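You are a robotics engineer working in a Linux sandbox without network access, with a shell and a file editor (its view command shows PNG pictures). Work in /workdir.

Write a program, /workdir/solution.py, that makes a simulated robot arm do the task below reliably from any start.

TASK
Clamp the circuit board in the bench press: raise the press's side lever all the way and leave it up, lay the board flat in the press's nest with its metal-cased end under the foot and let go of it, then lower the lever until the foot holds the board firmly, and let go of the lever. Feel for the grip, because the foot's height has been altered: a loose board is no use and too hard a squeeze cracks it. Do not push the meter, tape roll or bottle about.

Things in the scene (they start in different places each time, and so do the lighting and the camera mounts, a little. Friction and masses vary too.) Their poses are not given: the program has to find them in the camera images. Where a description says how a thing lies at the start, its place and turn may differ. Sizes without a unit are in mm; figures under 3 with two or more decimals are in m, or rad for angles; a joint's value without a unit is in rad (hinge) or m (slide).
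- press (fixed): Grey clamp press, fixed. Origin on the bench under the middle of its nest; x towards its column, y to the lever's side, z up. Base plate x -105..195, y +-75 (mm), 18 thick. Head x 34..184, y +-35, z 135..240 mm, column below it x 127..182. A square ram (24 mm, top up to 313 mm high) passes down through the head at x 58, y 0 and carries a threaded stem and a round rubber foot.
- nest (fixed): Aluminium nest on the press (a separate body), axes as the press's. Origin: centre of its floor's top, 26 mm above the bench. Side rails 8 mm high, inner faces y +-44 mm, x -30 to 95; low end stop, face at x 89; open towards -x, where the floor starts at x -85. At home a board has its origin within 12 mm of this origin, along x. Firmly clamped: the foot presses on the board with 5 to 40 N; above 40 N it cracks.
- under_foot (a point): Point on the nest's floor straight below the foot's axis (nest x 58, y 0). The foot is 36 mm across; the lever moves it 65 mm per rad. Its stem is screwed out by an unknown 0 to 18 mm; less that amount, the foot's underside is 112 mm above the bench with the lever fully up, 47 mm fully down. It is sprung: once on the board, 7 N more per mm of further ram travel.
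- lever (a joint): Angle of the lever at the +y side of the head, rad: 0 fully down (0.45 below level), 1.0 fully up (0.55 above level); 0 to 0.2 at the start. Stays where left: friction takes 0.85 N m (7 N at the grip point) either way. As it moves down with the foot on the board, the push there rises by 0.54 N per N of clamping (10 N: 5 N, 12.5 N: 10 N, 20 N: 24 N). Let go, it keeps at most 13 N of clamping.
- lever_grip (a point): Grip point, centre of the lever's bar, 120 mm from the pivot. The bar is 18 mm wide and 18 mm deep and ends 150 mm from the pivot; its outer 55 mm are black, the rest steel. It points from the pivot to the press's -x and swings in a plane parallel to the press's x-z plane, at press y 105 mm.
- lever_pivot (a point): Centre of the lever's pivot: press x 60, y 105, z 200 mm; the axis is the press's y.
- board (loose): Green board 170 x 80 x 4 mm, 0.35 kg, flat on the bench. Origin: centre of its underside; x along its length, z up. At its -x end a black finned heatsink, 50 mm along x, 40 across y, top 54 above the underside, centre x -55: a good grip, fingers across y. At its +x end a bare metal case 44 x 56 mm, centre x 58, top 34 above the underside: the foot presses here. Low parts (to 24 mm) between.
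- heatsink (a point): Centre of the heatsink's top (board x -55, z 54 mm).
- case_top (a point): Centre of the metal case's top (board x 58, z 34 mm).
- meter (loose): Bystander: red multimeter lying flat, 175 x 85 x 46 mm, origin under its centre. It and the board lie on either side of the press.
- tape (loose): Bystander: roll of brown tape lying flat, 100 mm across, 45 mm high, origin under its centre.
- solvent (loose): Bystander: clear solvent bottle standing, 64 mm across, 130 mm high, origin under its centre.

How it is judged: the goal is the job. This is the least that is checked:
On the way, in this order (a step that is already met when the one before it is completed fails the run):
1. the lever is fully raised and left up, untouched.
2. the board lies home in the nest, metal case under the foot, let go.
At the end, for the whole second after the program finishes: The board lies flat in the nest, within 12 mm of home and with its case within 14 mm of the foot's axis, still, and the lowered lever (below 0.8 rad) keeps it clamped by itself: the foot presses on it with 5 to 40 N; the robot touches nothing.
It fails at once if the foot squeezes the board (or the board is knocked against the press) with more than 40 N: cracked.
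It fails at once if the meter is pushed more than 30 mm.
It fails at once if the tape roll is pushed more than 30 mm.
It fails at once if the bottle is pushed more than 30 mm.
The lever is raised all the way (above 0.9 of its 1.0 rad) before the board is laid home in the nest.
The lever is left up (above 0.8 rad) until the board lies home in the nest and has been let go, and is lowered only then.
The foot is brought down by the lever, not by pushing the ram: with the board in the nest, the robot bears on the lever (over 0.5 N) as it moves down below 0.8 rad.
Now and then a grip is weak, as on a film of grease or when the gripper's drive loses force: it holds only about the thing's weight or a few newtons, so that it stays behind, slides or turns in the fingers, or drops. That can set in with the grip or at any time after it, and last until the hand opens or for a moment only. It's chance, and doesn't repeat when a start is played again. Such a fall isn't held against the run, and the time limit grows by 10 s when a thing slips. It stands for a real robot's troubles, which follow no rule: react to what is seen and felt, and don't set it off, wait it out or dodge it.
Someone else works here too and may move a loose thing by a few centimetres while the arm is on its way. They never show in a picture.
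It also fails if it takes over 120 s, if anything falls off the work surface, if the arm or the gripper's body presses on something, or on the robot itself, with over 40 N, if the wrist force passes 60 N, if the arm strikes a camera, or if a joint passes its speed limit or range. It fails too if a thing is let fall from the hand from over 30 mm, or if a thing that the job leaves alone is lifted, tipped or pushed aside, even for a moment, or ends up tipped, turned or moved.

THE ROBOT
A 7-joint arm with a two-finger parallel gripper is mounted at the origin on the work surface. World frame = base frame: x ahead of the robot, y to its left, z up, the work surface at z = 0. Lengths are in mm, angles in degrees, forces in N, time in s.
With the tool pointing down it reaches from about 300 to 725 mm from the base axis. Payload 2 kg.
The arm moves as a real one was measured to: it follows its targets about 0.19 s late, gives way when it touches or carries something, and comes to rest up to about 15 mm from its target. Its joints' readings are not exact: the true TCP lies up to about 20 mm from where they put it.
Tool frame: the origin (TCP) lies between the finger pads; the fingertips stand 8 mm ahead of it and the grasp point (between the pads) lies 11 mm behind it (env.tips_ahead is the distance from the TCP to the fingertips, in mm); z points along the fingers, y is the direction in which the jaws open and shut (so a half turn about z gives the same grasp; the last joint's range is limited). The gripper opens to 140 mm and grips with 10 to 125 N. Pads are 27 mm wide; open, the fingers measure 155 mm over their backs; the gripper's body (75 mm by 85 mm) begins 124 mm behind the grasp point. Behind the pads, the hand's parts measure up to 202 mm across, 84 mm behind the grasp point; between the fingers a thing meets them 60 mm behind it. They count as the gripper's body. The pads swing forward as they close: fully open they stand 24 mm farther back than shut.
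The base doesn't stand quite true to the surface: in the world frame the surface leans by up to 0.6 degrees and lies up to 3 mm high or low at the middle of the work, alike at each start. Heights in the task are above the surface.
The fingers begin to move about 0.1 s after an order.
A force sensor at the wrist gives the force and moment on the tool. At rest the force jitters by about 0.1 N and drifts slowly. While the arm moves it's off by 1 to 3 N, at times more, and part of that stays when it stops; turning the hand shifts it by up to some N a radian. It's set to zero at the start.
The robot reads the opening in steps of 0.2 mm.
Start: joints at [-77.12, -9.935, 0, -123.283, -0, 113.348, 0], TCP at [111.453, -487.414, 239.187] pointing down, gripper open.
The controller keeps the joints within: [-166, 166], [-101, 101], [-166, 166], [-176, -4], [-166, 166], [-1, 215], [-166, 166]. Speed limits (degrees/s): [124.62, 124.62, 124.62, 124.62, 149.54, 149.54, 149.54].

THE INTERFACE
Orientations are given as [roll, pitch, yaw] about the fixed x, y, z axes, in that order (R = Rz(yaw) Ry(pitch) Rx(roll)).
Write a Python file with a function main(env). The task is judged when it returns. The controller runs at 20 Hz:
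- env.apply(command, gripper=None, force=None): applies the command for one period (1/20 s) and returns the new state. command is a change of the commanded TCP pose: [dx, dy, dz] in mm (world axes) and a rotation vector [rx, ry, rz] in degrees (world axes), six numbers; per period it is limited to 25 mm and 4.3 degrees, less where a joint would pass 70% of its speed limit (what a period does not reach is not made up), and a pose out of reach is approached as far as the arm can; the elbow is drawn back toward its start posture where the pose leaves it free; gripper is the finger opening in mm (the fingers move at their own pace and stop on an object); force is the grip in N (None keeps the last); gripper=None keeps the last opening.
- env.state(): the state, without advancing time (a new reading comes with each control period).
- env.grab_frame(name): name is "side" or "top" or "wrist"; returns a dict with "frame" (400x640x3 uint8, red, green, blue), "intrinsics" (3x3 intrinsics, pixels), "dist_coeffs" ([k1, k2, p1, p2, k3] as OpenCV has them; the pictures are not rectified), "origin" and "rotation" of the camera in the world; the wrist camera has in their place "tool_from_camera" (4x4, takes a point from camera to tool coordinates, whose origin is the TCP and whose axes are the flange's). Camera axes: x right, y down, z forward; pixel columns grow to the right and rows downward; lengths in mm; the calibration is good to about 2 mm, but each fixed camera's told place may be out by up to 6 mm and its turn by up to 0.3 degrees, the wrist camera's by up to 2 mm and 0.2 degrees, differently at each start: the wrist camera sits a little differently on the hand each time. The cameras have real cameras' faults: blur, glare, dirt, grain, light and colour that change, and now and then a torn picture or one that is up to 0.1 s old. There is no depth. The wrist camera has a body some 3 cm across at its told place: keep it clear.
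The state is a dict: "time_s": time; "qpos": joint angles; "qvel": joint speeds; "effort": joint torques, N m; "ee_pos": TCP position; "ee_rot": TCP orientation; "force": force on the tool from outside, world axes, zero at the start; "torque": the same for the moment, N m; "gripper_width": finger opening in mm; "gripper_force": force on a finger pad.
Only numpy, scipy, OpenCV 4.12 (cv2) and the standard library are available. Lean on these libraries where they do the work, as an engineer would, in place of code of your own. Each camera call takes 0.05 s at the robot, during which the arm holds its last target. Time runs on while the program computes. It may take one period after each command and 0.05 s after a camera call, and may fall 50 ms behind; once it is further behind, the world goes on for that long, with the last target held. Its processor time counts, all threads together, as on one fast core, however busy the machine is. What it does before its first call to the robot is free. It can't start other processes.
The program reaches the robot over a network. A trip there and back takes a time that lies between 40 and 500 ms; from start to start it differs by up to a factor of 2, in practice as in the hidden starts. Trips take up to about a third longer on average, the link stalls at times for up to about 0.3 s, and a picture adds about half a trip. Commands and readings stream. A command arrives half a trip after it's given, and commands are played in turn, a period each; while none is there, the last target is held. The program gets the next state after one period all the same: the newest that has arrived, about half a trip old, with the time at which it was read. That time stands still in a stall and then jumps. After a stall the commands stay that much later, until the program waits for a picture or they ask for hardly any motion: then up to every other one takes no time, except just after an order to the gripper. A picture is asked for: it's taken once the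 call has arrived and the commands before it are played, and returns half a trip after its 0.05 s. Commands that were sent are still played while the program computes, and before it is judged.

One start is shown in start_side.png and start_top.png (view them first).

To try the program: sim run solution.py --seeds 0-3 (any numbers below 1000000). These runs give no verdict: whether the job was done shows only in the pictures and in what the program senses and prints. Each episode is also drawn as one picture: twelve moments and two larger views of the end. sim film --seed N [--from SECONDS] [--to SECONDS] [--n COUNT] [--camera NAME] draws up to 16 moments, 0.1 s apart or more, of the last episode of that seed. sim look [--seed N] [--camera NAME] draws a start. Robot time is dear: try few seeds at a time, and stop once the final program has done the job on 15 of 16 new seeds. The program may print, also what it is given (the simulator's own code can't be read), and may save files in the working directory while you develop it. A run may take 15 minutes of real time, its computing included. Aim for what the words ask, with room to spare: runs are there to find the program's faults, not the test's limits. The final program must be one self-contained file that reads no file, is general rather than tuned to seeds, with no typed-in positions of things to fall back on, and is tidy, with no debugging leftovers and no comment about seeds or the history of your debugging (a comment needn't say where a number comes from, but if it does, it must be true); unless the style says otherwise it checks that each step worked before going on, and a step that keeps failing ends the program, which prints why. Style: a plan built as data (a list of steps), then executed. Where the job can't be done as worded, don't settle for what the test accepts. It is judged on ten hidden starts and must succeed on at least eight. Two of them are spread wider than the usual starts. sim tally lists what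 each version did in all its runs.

View /workdir/start_side.png

View /workdir/start_top.png

```bash
cd /workdir; ls -la; sim --help; sim run --help; sim film --help; sim look --help; nproc; python3 -c "import cv2,scipy,numpy;print(cv2.__version__,scipy.__version__,numpy.__version__)"; python3 -c "import matplotlib"
```

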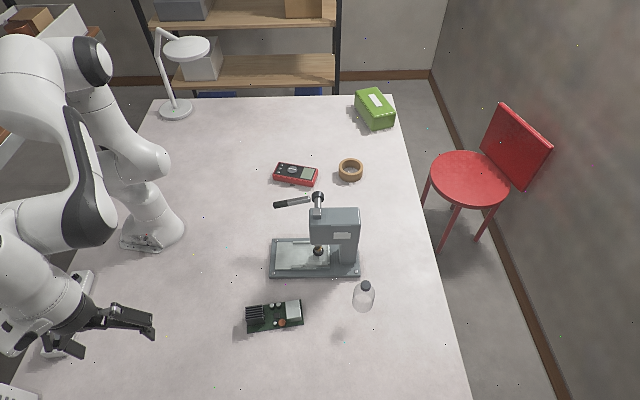

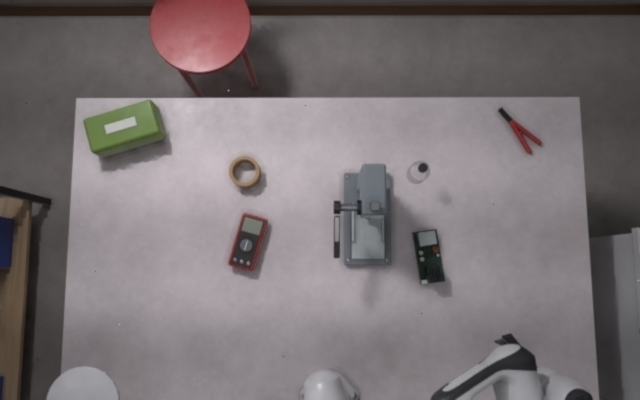

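```text
total 552
drwxr-xr-x  3 agent agent   4096 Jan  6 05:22 .
drwxr-xr-x 23 root  root    4096 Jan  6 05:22 ..
drwxr-xr-x  2 agent agent   4096 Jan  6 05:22 pics
-rw-r--r--  1 agent agent 331225 Jan  1  1970 start_side.png
-rw-r--r--  1 agent agent 217912 Jan  1  1970 start_top.png
usage: sim [-h] {run,look,film,tally} ...

positional arguments:
  {run,look,film,tally}

options:
  -h, --help            show this help message and exit
usage: sim run [-h] [--seeds SEEDS] [--film] program

positional arguments:
  program

options:
  -h, --help     show this help message and exit
  --seeds SEEDS
  --film
usage: sim film [-h] [--seed SEED] [--from START] [--to STOP] [--n N]
                [--camera CAMERA]

options:
  -h, --help       show this help message and exit
  --seed SEED
  --from START
  --to STOP
  --n N
  --camera CAMERA
usage: sim look [-h] [--seed SEED] [--camera CAMERA]

options:
  -h, --help       show this help message and exit
  --seed SEED
  --camera CAMERA
4
4.12.0 1.16.1 2.3.5
Traceback (most recent call last):
  File "<string>", line 1, in <module>
    import matplotlib
ModuleNotFoundError: No module named 'matplotlib'
```

```bash
cd /workdir; for s in 1 2 3; do sim look --seed $s; done; sim look --seed 1 --camera wrist; ls -la pics; sim tally
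```

```text
picture: /workdir/pics/look_1.png
picture: /workdir/pics/look_2.png
picture: /workdir/pics/look_3.png
picture: /workdir/pics/look_4.png
total 1308
drwxr-xr-x 2 agent agent   4096 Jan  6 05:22 .
drwxr-xr-x 3 agent agent   4096 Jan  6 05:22 ..
-rw-r--r-- 1 agent agent 335503 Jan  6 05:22 look_1.png
-rw-r--r-- 1 agent agent 324762 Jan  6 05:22 look_2.png
-rw-r--r-- 1 agent agent 351015 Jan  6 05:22 look_3.png
-rw-r--r-- 1 agent agent 315055 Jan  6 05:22 look_4.png
no runs yet
```

```bash
cd /workdir; for s in 4 5 6 7 8 9 10 11 12; do sim look --seed $s --camera top; done; python3 -c "
import cv2,numpy as np
ims=[cv2.imread(f'pics/look_{i}.png') for i in range(1,14)]
print([i.shape for i in ims])
cv2.imwrite('a.png',np.vstack([np.hstack(ims[0:2]),np.hstack(ims[2:4])]))
cv2.imwrite('b.png',np.vstack([np.hstack(ims[4+3*i:7+3*i]) for i in range(3)]))
"
```

View /workdir/a.png

View /workdir/b.png

```text
picture: /workdir/pics/look_5.png
picture: /workdir/pics/look_6.png
picture: /workdir/pics/look_7.png
picture: /workdir/pics/look_8.png
picture: /workdir/pics/look_9.png
picture: /workdir/pics/look_10.png
picture: /workdir/pics/look_11.png
picture: /workdir/pics/look_12.png
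picture: /workdir/pics/look_13.png
[(400, 640, 3), (400, 640, 3), (400, 640, 3), (400, 640, 3), (400, 640, 3), (400, 640, 3), (400, 640, 3), (400, 640, 3), (400, 640, 3), (400, 640, 3), (400, 640, 3), (400, 640, 3), (400, 640, 3)]
```

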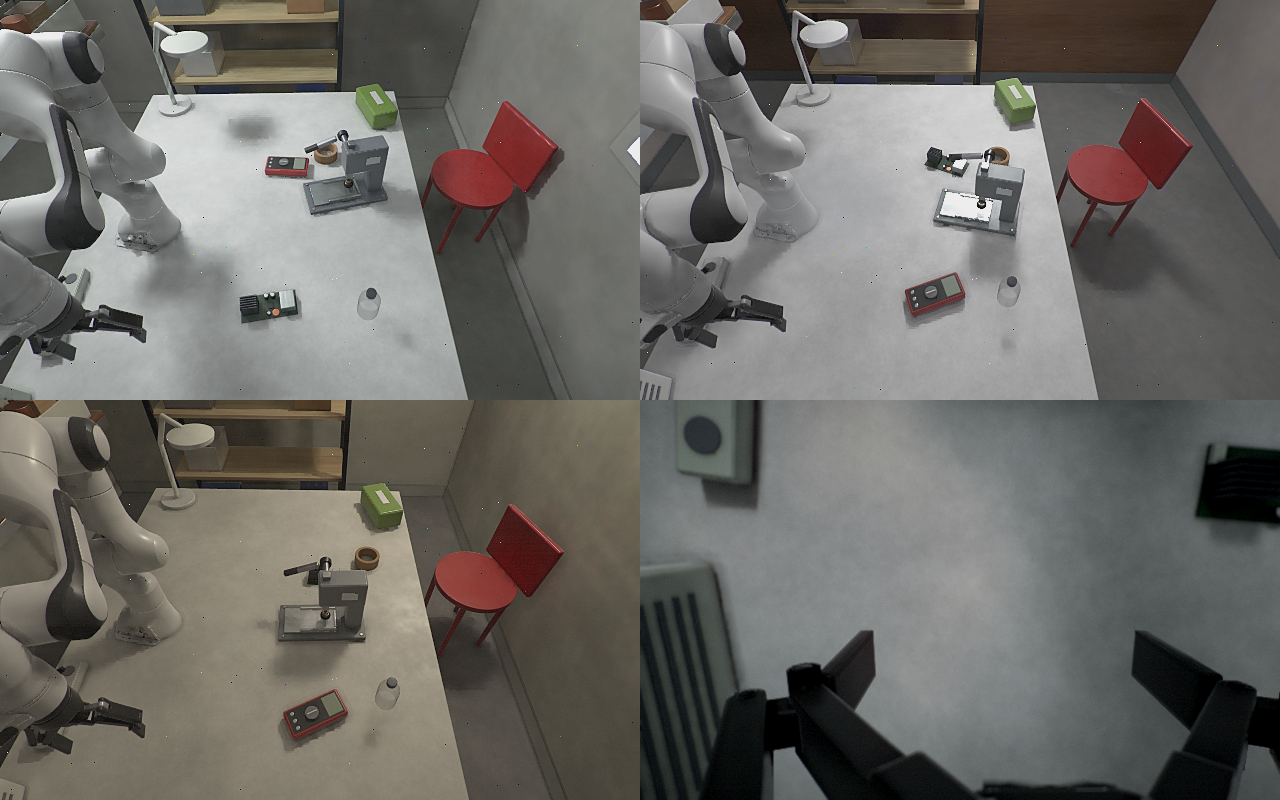

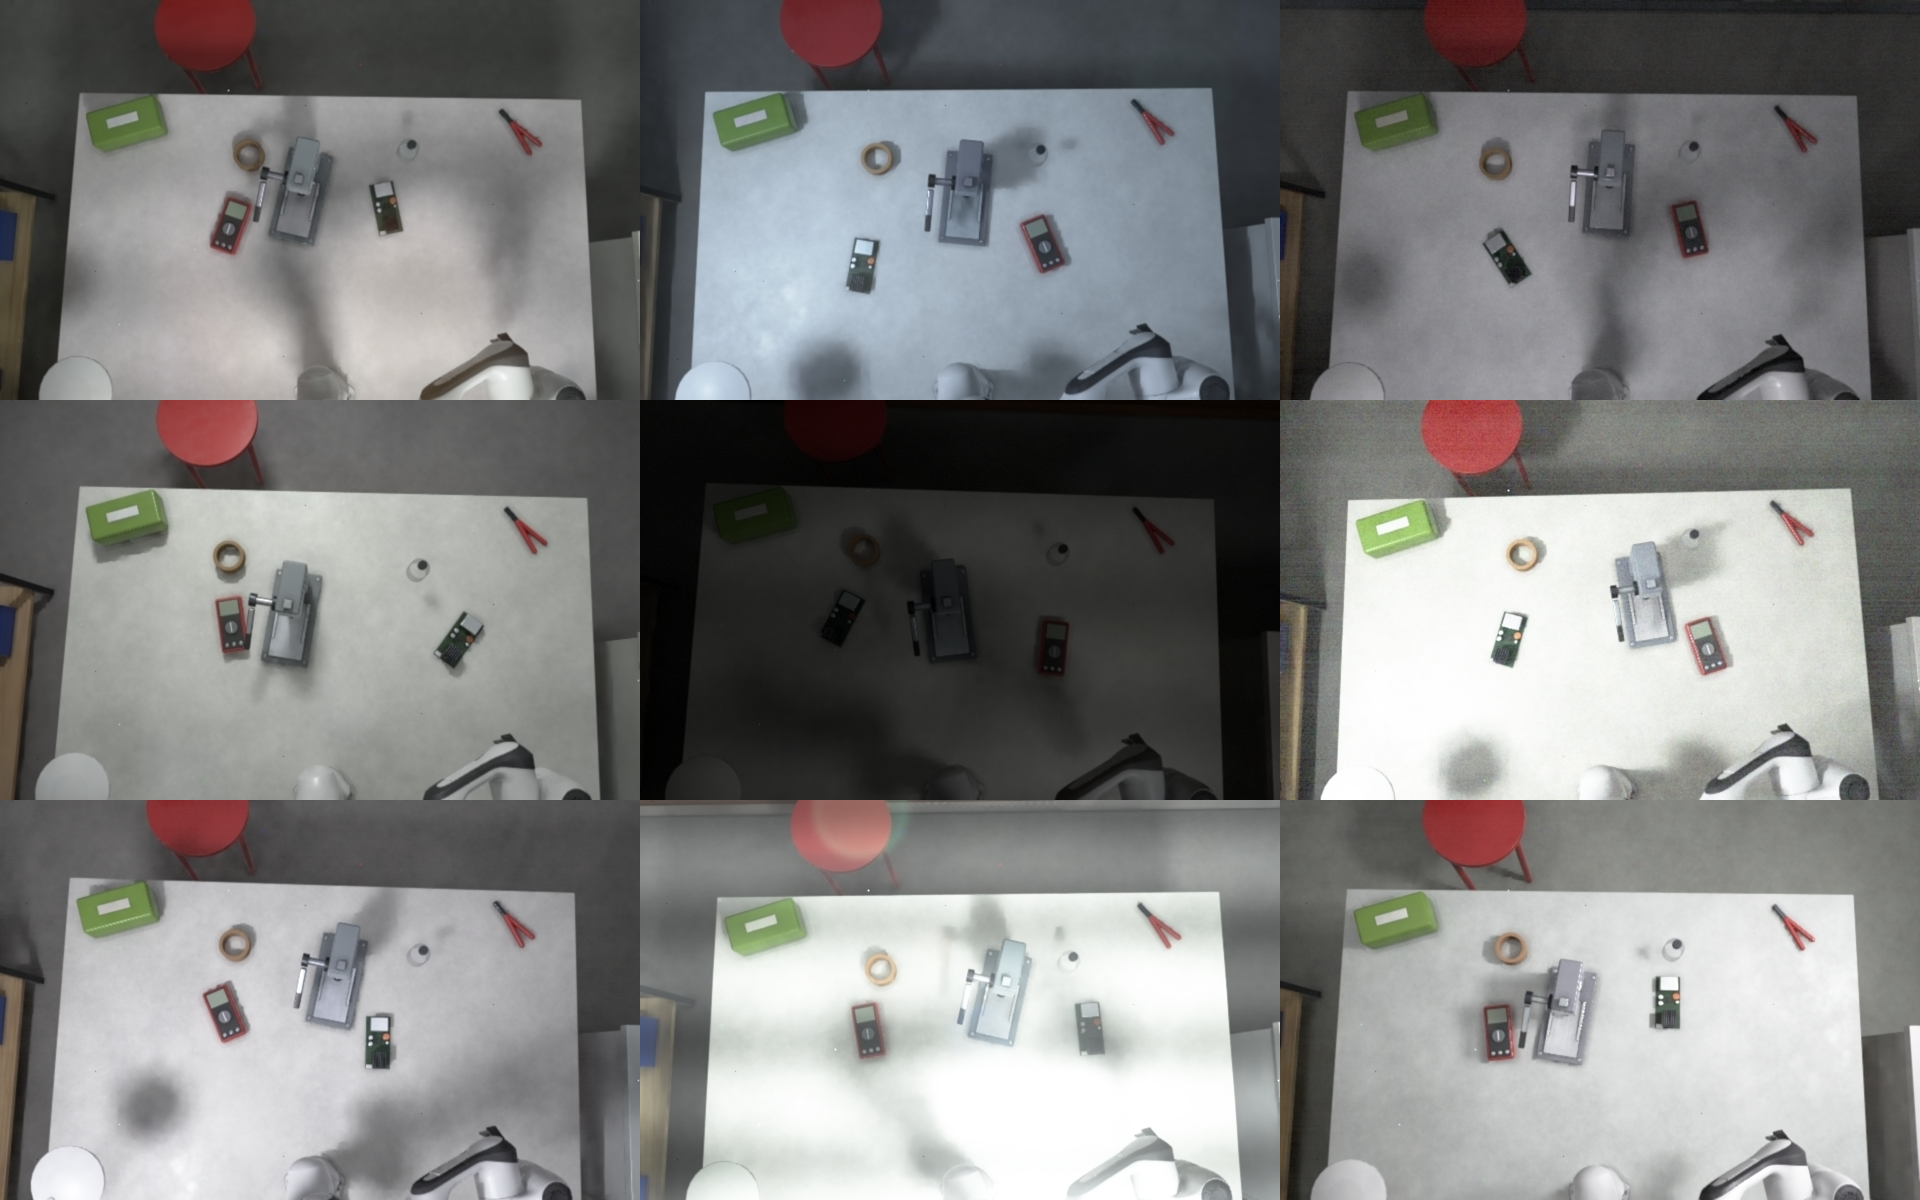

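```bash
mkdir -p /workdir/dev/data; cd /workdir; cat > dev/probe1.py <<'E'
import numpy as np, pickle, time
from scipy.spatial.transform import Rotation as Rot
def main(env):
    np.set_printoptions(precision=3,suppress=True,linewidth=200)
    s=env.state(); print(s, env.tips_ahead)
    out={'log':[],'fr':[]}
    for n in ('top','side','wrist'):
        f=env.grab_frame(n); out['fr'].append((n,f,env.state())); print(n,{k:v for k,v in f.items() if k!='frame'}, env.state()['time_s'])
    p=np.array(s['ee_pos']); R=Rot.from_euler('xyz',s['ee_rot'],degrees=True)
    def go(p1,R1,T,hold=25):
        nonlocal p,R
        n=int(T*20); u=np.linspace(0,1,n+1); u=u*u*(3-2*u)
        d=np.array(p1)-p; rv=(R1*R.inv()).as_rotvec(degrees=True)
        for a,du in zip(u[1:],np.diff(u)):
            st=env.apply(np.r_[d*du,rv*du]); out['log'].append((p+d*a,st))
        p=np.array(p1,float);R=R1
        for i in range(hold):
            st=env.apply(np.zeros(6)); out['log'].append((p,st))
        print(p,R.as_euler('xyz',degrees=True),'->',st['time_s'],st['ee_pos'],st['ee_rot'],st['force'],st['torque'],st['qpos'])
    R1=Rot.from_euler('z',77.12,degrees=True)*R
    go([350,-330,350],Rot.from_euler('z',35,degrees=True)*R,1.8,0)
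    go([450,0,350],R1,1.8)
    for n in ('top','side','wrist'):
        f=env.grab_frame(n); out['fr'].append((n,f,env.state()))
    for q in ([450,-250,250],[350,0,200]):
        go(q,R1,1.8)
        f=env.grab_frame('wrist'); out['fr'].append(('wrist',f,env.state()))
    pickle.dump(out,open('dev/data/p1.pkl','wb'))
E
time sim run dev/probe1.py --seeds 0
```

```text
seed 0: ran (14.72 s)
  peaks (forces smoothed over 0.04 s; joint_speed as a share of its limit): {'wrist_N': 1.01, 'joint_speed': 0.23}
  printed:
    {'time_s': 0.0, 'qpos': array([ -77.121,   -9.989,    0.002, -123.41 ,   -0.   ,  113.345,    0.002]), 'qvel': array([-0.11 , -0.051, -0.104, -0.036,  0.046,  0.192,  0.007]), 'effort': array([ -0.073, -25.28 ,  -0.219,  24.107,   0.648,   2.616,   0.097]), 'ee_pos': array([ 111.267, -486.577,  238.604]), 'ee_rot': array([180.   ,   0.076, -77.121]), 'force': array([0., 0., 0.]), 'torque': array([-0.002, -0.001, -0.002]), 'gripper_force': 0.0, 'gripper_width': 139.956} 8.0
    top {'intrinsics': array([[539.6,   0. , 319.5],
           [  0. , 539.6, 199.5],
           [  0. ,   0. ,   1. ]]), 'dist_coeffs': array([0., 0., 0., 0., 0.]), 'origin': array([ 371.647,   -2.731, 1732.945]), 'rotation': array([-172.569,    0.261,  -90.42 ])} 0.2167
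    side {'intrinsics': array([[344.306,   0.   , 319.5  ],
           [  0.   , 344.306, 199.5  ],
           [  0.   ,   0.   ,   1.   ]]), 'dist_coeffs': array([-0.,  0.,  0.,  0.,  0.]), 'origin': array([ 593.539, -727.855, 1005.916]), 'rotation': array([-139.847,   -0.229,    1.303])} 0.5417
    wrist {'intrinsics': array([[387.35,   0.  , 329.25],
           [  0.  , 386.82, 203.15],
           [  0.  ,   0.  ,   1.  ]]), 'dist_coeffs': array([-0.057,  0.068, -0.   ,  0.001, -0.022]), 'tool_from_camera': array([[  -0.   ,    0.978,    0.209,  -69.897],
           [  -1.   ,   -0.   ,   -0.001,   19.794],
           [  -0.001,   -0.209,    0.978, -217.95 ],
           [   0.   ,    0.   ,    0.   ,    1.   ]])} 0.8417
    [ 350. -330.  350.] [180.      0.076 -42.121] -> 2.65 [ 321.93  -347.835  334.784] [178.88   -0.788 -46.763] [-1.739  0.162  0.297] [0.067 0.032 0.018] [ -59.81   -16.98    11.517 -116.233    2.289  100.396   -2.384]
    [450.   0. 350.] [180.      0.076  -0.001] -> 5.7 [443.444   0.923 346.735] [-179.501    0.365    0.347] [-5.225 -2.777  0.018] [-0.199  0.132  0.046] [ -17.997  -21.374   14.599 -117.904    5.778   96.72    -5.425]
    [ 450. -250.  250.] [180.      0.076  -0.001] -> 9.6333 [ 443.602 -243.076  247.938] [-179.134    0.587   -0.77 ] [-4.972 -2.633  0.059] [-0.213  0.143  0.05 ] [ -23.405   -8.322   -5.33  -119.997   -0.299  110.786  -27.791]
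    [350.   0. 200.] [180.      0.076  -0.001] -> 13.0417 [345.586   0.649 200.239] [-179.504    1.313    0.274] [-4.966 -2.782  0.257] [-0.183  0.089  0.047] [  -8.783  -35.763    7.729 -151.248    5.421  114.295   -5.113]
seed 0 drawn, picture: /workdir/pics/film_1_0.png
1 run

real	0m13.686s
user	0m0.027s
sys	0m0.000s
```

```bash
cd /workdir; python3 -c "
import cv2,numpy as np,pickle
o=pickle.load(open('dev/data/p1.pkl','rb'))
ims=[f['frame'][...,::-1] for n,f,s in o['fr']]
cv2.imwrite('a.png',np.vstack([np.hstack(ims[2:5]),np.hstack(ims[5:8])]))
cv2.imwrite('b.png',cv2.resize(ims[5],None,fx=2.5,fy=2.5,interpolation=cv2.INTER_CUBIC))
np.set_printoptions(precision=1,suppress=True,linewidth=200)
for p,s in o['log'][97:230:2]: print(round(s['time_s'],2),p,s['ee_pos'],s['ee_rot'],s['force'])
"
```

View /workdir/a.png

View /workdir/pics/film_1_0.png

```text
6.65 [450.   -0.6 349.8] [443.1   1.3 346.5] [-179.4    0.5    0.4] [-5.1 -2.7 -0.1]
6.73 [450.   -4.9 348. ] [443.1   1.3 346.5] [-179.4    0.5    0.4] [-5.  -2.8  0. ]
6.85 [450.  -13.1 344.7] [443.1   1.3 346.5] [-179.4    0.5    0.4] [-4.9 -2.7  0.1]
6.95 [450.  -24.7 340.1] [443.1   0.6 346.5] [-179.5    0.5    0.4] [-5.2 -2.3  0.2]
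7.04 [450.  -39.1 334.4] [443.   -1.7 346.3] [-179.5    0.5    0.3] [-5.1 -2.4  0.3]
7.15 [450.  -55.8 327.7] [442.8  -8.1 345.5] [-179.6    0.6   -0.2] [-4.9 -1.3  1.1]
7.24 [450.  -74.3 320.3] [443.2 -16.8 343.6] [-179.6    0.7   -0.6] [-5.  -1.4 -0.2]
7.35 [450.  -94.  312.4] [444.1 -31.  339. ] [-179.6    0.8   -0.8] [-4.3 -2.3  1.1]
7.44 [ 450.  -114.6  304.2] [444.7 -45.2 333.3] [-179.5    0.8   -0.9] [-5.6 -1.  -0.1]
7.54 [ 450.  -135.4  295.8] [445.2 -62.2 325.9] [-179.4    0.8   -0.9] [-4.7 -1.8 -0.2]
7.64 [ 450.  -156.   287.6] [445.5 -80.4 317.8] [-179.4    0.8   -0.9] [-5.5 -2.8 -0.3]
7.74 [ 450.  -175.7  279.7] [ 445.6 -100.   309.5] [-179.3    0.8   -0.9] [-5.5 -1.8  0.2]
7.85 [ 450.  -194.2  272.3] [ 445.4 -121.8  300.5] [-179.2    0.8   -0.9] [-4.4 -2.4  0.5]
7.95 [ 450.  -210.9  265.6] [ 445.3 -141.5  292.5] [-179.2    0.7   -0.9] [-5.5 -2.3  0.6]
8.04 [ 450.  -225.3  259.9] [ 445.2 -159.4  285.3] [-179.2    0.6   -0.9] [-5.3 -2.6 -0.3]
8.13 [ 450.  -236.9  255.3] [ 444.9 -176.5  277.8] [-179.1    0.6   -0.9] [-5.6 -3.2  0.1]
8.23 [ 450.  -245.1  252. ] [ 444.1 -193.6  269.5] [-179.1    0.5   -0.9] [-5.2 -2.7  0.7]
8.35 [ 450.  -249.4  250.2] [ 442.9 -210.9  260.5] [-179.     0.5   -0.9] [-6.  -4.1  0.4]
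8.45 [ 450. -250.  250.] [ 442.3 -223.1  254.5] [-179.     0.5   -0.9] [-6.1 -3.3  0. ]
8.55 [ 450. -250.  250.] [ 442.2 -232.5  250.5] [-179.     0.6   -0.9] [-4.9 -3.4 -0.5]
8.65 [ 450. -250.  250.] [ 442.5 -238.6  248. ] [-179.     0.6   -0.9] [-5.2 -4.2 -0.7]
8.75 [ 450. -250.  250.] [ 442.9 -241.3  247. ] [-179.     0.7   -0.8] [-4.7 -2.8 -0. ]
8.84 [ 450. -250.  250.] [ 443.4 -241.9  247. ] [-179.     0.6   -0.8] [-5.  -2.5 -0.2]
8.94 [ 450. -250.  250.] [ 443.7 -242.1  247.5] [-179.     0.6   -0.8] [-5.2 -2.6  0. ]
9.05 [ 450. -250.  250.] [ 444.  -242.3  247.8] [-179.     0.6   -0.8] [-5.2 -2.7  0.1]
9.14 [ 450. -250.  250.] [ 443.9 -242.4  247.9] [-179.     0.5   -0.8] [-5.1 -2.5  0.2]
9.25 [ 450. -250.  250.] [ 443.8 -242.7  247.9] [-179.1    0.6   -0.8] [-5.2 -2.6  0.1]
9.35 [ 450. -250.  250.] [ 443.7 -242.8  247.9] [-179.1    0.6   -0.8] [-5.  -2.6  0. ]
9.44 [ 450. -250.  250.] [ 443.7 -242.9  247.9] [-179.1    0.6   -0.8] [-5.2 -2.5  0.3]
9.55 [ 450. -250.  250.] [ 443.6 -243.   247.9] [-179.1    0.6   -0.8] [-5.1 -2.6 -0. ]
9.63 [ 450. -250.  250.] [ 443.6 -243.1  247.9] [-179.1    0.6   -0.8] [-5.  -2.6  0.1]
10.07 [ 449.1 -247.8  249.6] [ 443.4 -243.4  248. ] [-179.2    0.6   -0.8] [-5.2 -2.6  0.2]
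10.18 [ 446.6 -241.4  248.3] [ 443.4 -243.5  248. ] [-179.2    0.6   -0.8] [-5.1 -2.7  0.1]
10.29 [ 442.6 -231.5  246.3] [ 443.4 -243.4  248. ] [-179.2    0.6   -0.8] [-5.1 -2.9  0.1]
10.39 [ 437.4 -218.4  243.7] [ 443.7 -242.9  248. ] [-179.2    0.6   -0.7] [-5.2 -2.8 -0.1]
10.48 [ 431.1 -202.8  240.6] [ 444.5 -241.1  247.8] [-179.3    0.7   -0.5] [-4.7 -3.2  0.6]
10.59 [ 424.1 -185.2  237. ] [ 444.  -235.5  245.6] [-179.2    1.     0.1] [-4.6 -3.3  0.7]
10.69 [ 416.4 -166.   233.2] [ 441.  -226.3  242.1] [-179.1    1.4    0.4] [-3.7 -3.9  1.1]
10.79 [ 408.3 -145.7  229.1] [ 436.1 -213.8  238.8] [-179.1    1.7    0.5] [-6.3 -4.7  0.5]
10.89 [ 400. -125.  225.] [ 429.6 -198.8  235.8] [-179.2    1.9    0.6] [-4.1 -3.9 -0.1]
10.99 [ 391.7 -104.3  220.9] [ 422.1 -181.2  233.1] [-179.4    2.1    0.7] [-5.1 -3.5 -0.1]
11.09 [383.6 -84.  216.8] [ 414.2 -161.   230.1] [-179.6    2.1    0.7] [-4.8 -4.  -0.2]
11.18 [375.9 -64.8 213. ] [ 406.7 -142.1  227.1] [-179.6    2.2    0.8] [-6.  -2.1 -0.8]
11.28 [368.9 -47.2 209.4] [ 398.2 -121.4  223.5] [-179.7    2.2    0.8] [-5.9 -2.8  0.5]
11.39 [362.6 -31.6 206.3] [388.8 -99.  219.3] [-179.8    2.2    0.8] [-5.3 -3.  -0.1]
11.48 [357.4 -18.5 203.7] [381.  -80.7 215.7] [-179.8    2.2    0.8] [-5.2 -2.5 -1.2]
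11.58 [353.4  -8.6 201.7] [372.8 -61.9 212. ] [-179.9    2.2    0.8] [-5.7 -2.1 -0.3]
11.69 [350.9  -2.2 200.4] [364.6 -43.8 208.3] [180.    2.1   0.8] [-5.5 -3.6  1.1]
11.79 [350.   0. 200.] [358.  -29.7 205.5] [179.9   2.    0.8] [-5.8 -2.8  0.2]
11.88 [350.   0. 200.] [353.4 -20.1 203.5] [179.8   2.    0.8] [-6.  -3.  -0.3]
11.99 [350.   0. 200.] [348.6 -10.8 201.5] [179.6   1.8   0.8] [-5.3 -2.2 -0.1]
12.08 [350.   0. 200.] [346.3  -6.9 200.7] [179.5   1.7   0.7] [-5.1 -2.3 -0.2]
12.19 [350.   0. 200.] [345.3  -5.  200.2] [179.5   1.6   0.7] [-5.3 -2.7 -0. ]
12.28 [350.   0. 200.] [345.3  -4.4 200. ] [179.5   1.5   0.6] [-5.2 -2.5 -0. ]
12.38 [350.   0. 200.] [345.4  -4.1 199.9] [179.5   1.5   0.6] [-5.2 -2.5 -0.1]
12.49 [350.   0. 200.] [345.5  -3.4 199.9] [179.7   1.5   0.5] [-5.2 -2.4  0.1]
12.59 [350.   0. 200.] [345.5  -2.6 200. ] [179.9   1.4   0.4] [-5.2 -2.5  0.1]
12.69 [350.   0. 200.] [345.6  -1.7 200.1] [-179.9    1.4    0.4] [-5.2 -2.8  0.1]
12.79 [350.   0. 200.] [345.6  -0.8 200.1] [-179.8    1.4    0.3] [-5.2 -2.4  0.1]
12.88 [350.   0. 200.] [345.6   0.  200.2] [-179.6    1.3    0.3] [-5.2 -2.6  0.2]
12.99 [350.   0. 200.] [345.6   0.6 200.2] [-179.5    1.3    0.3] [-5.  -2.9  0.2]
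```

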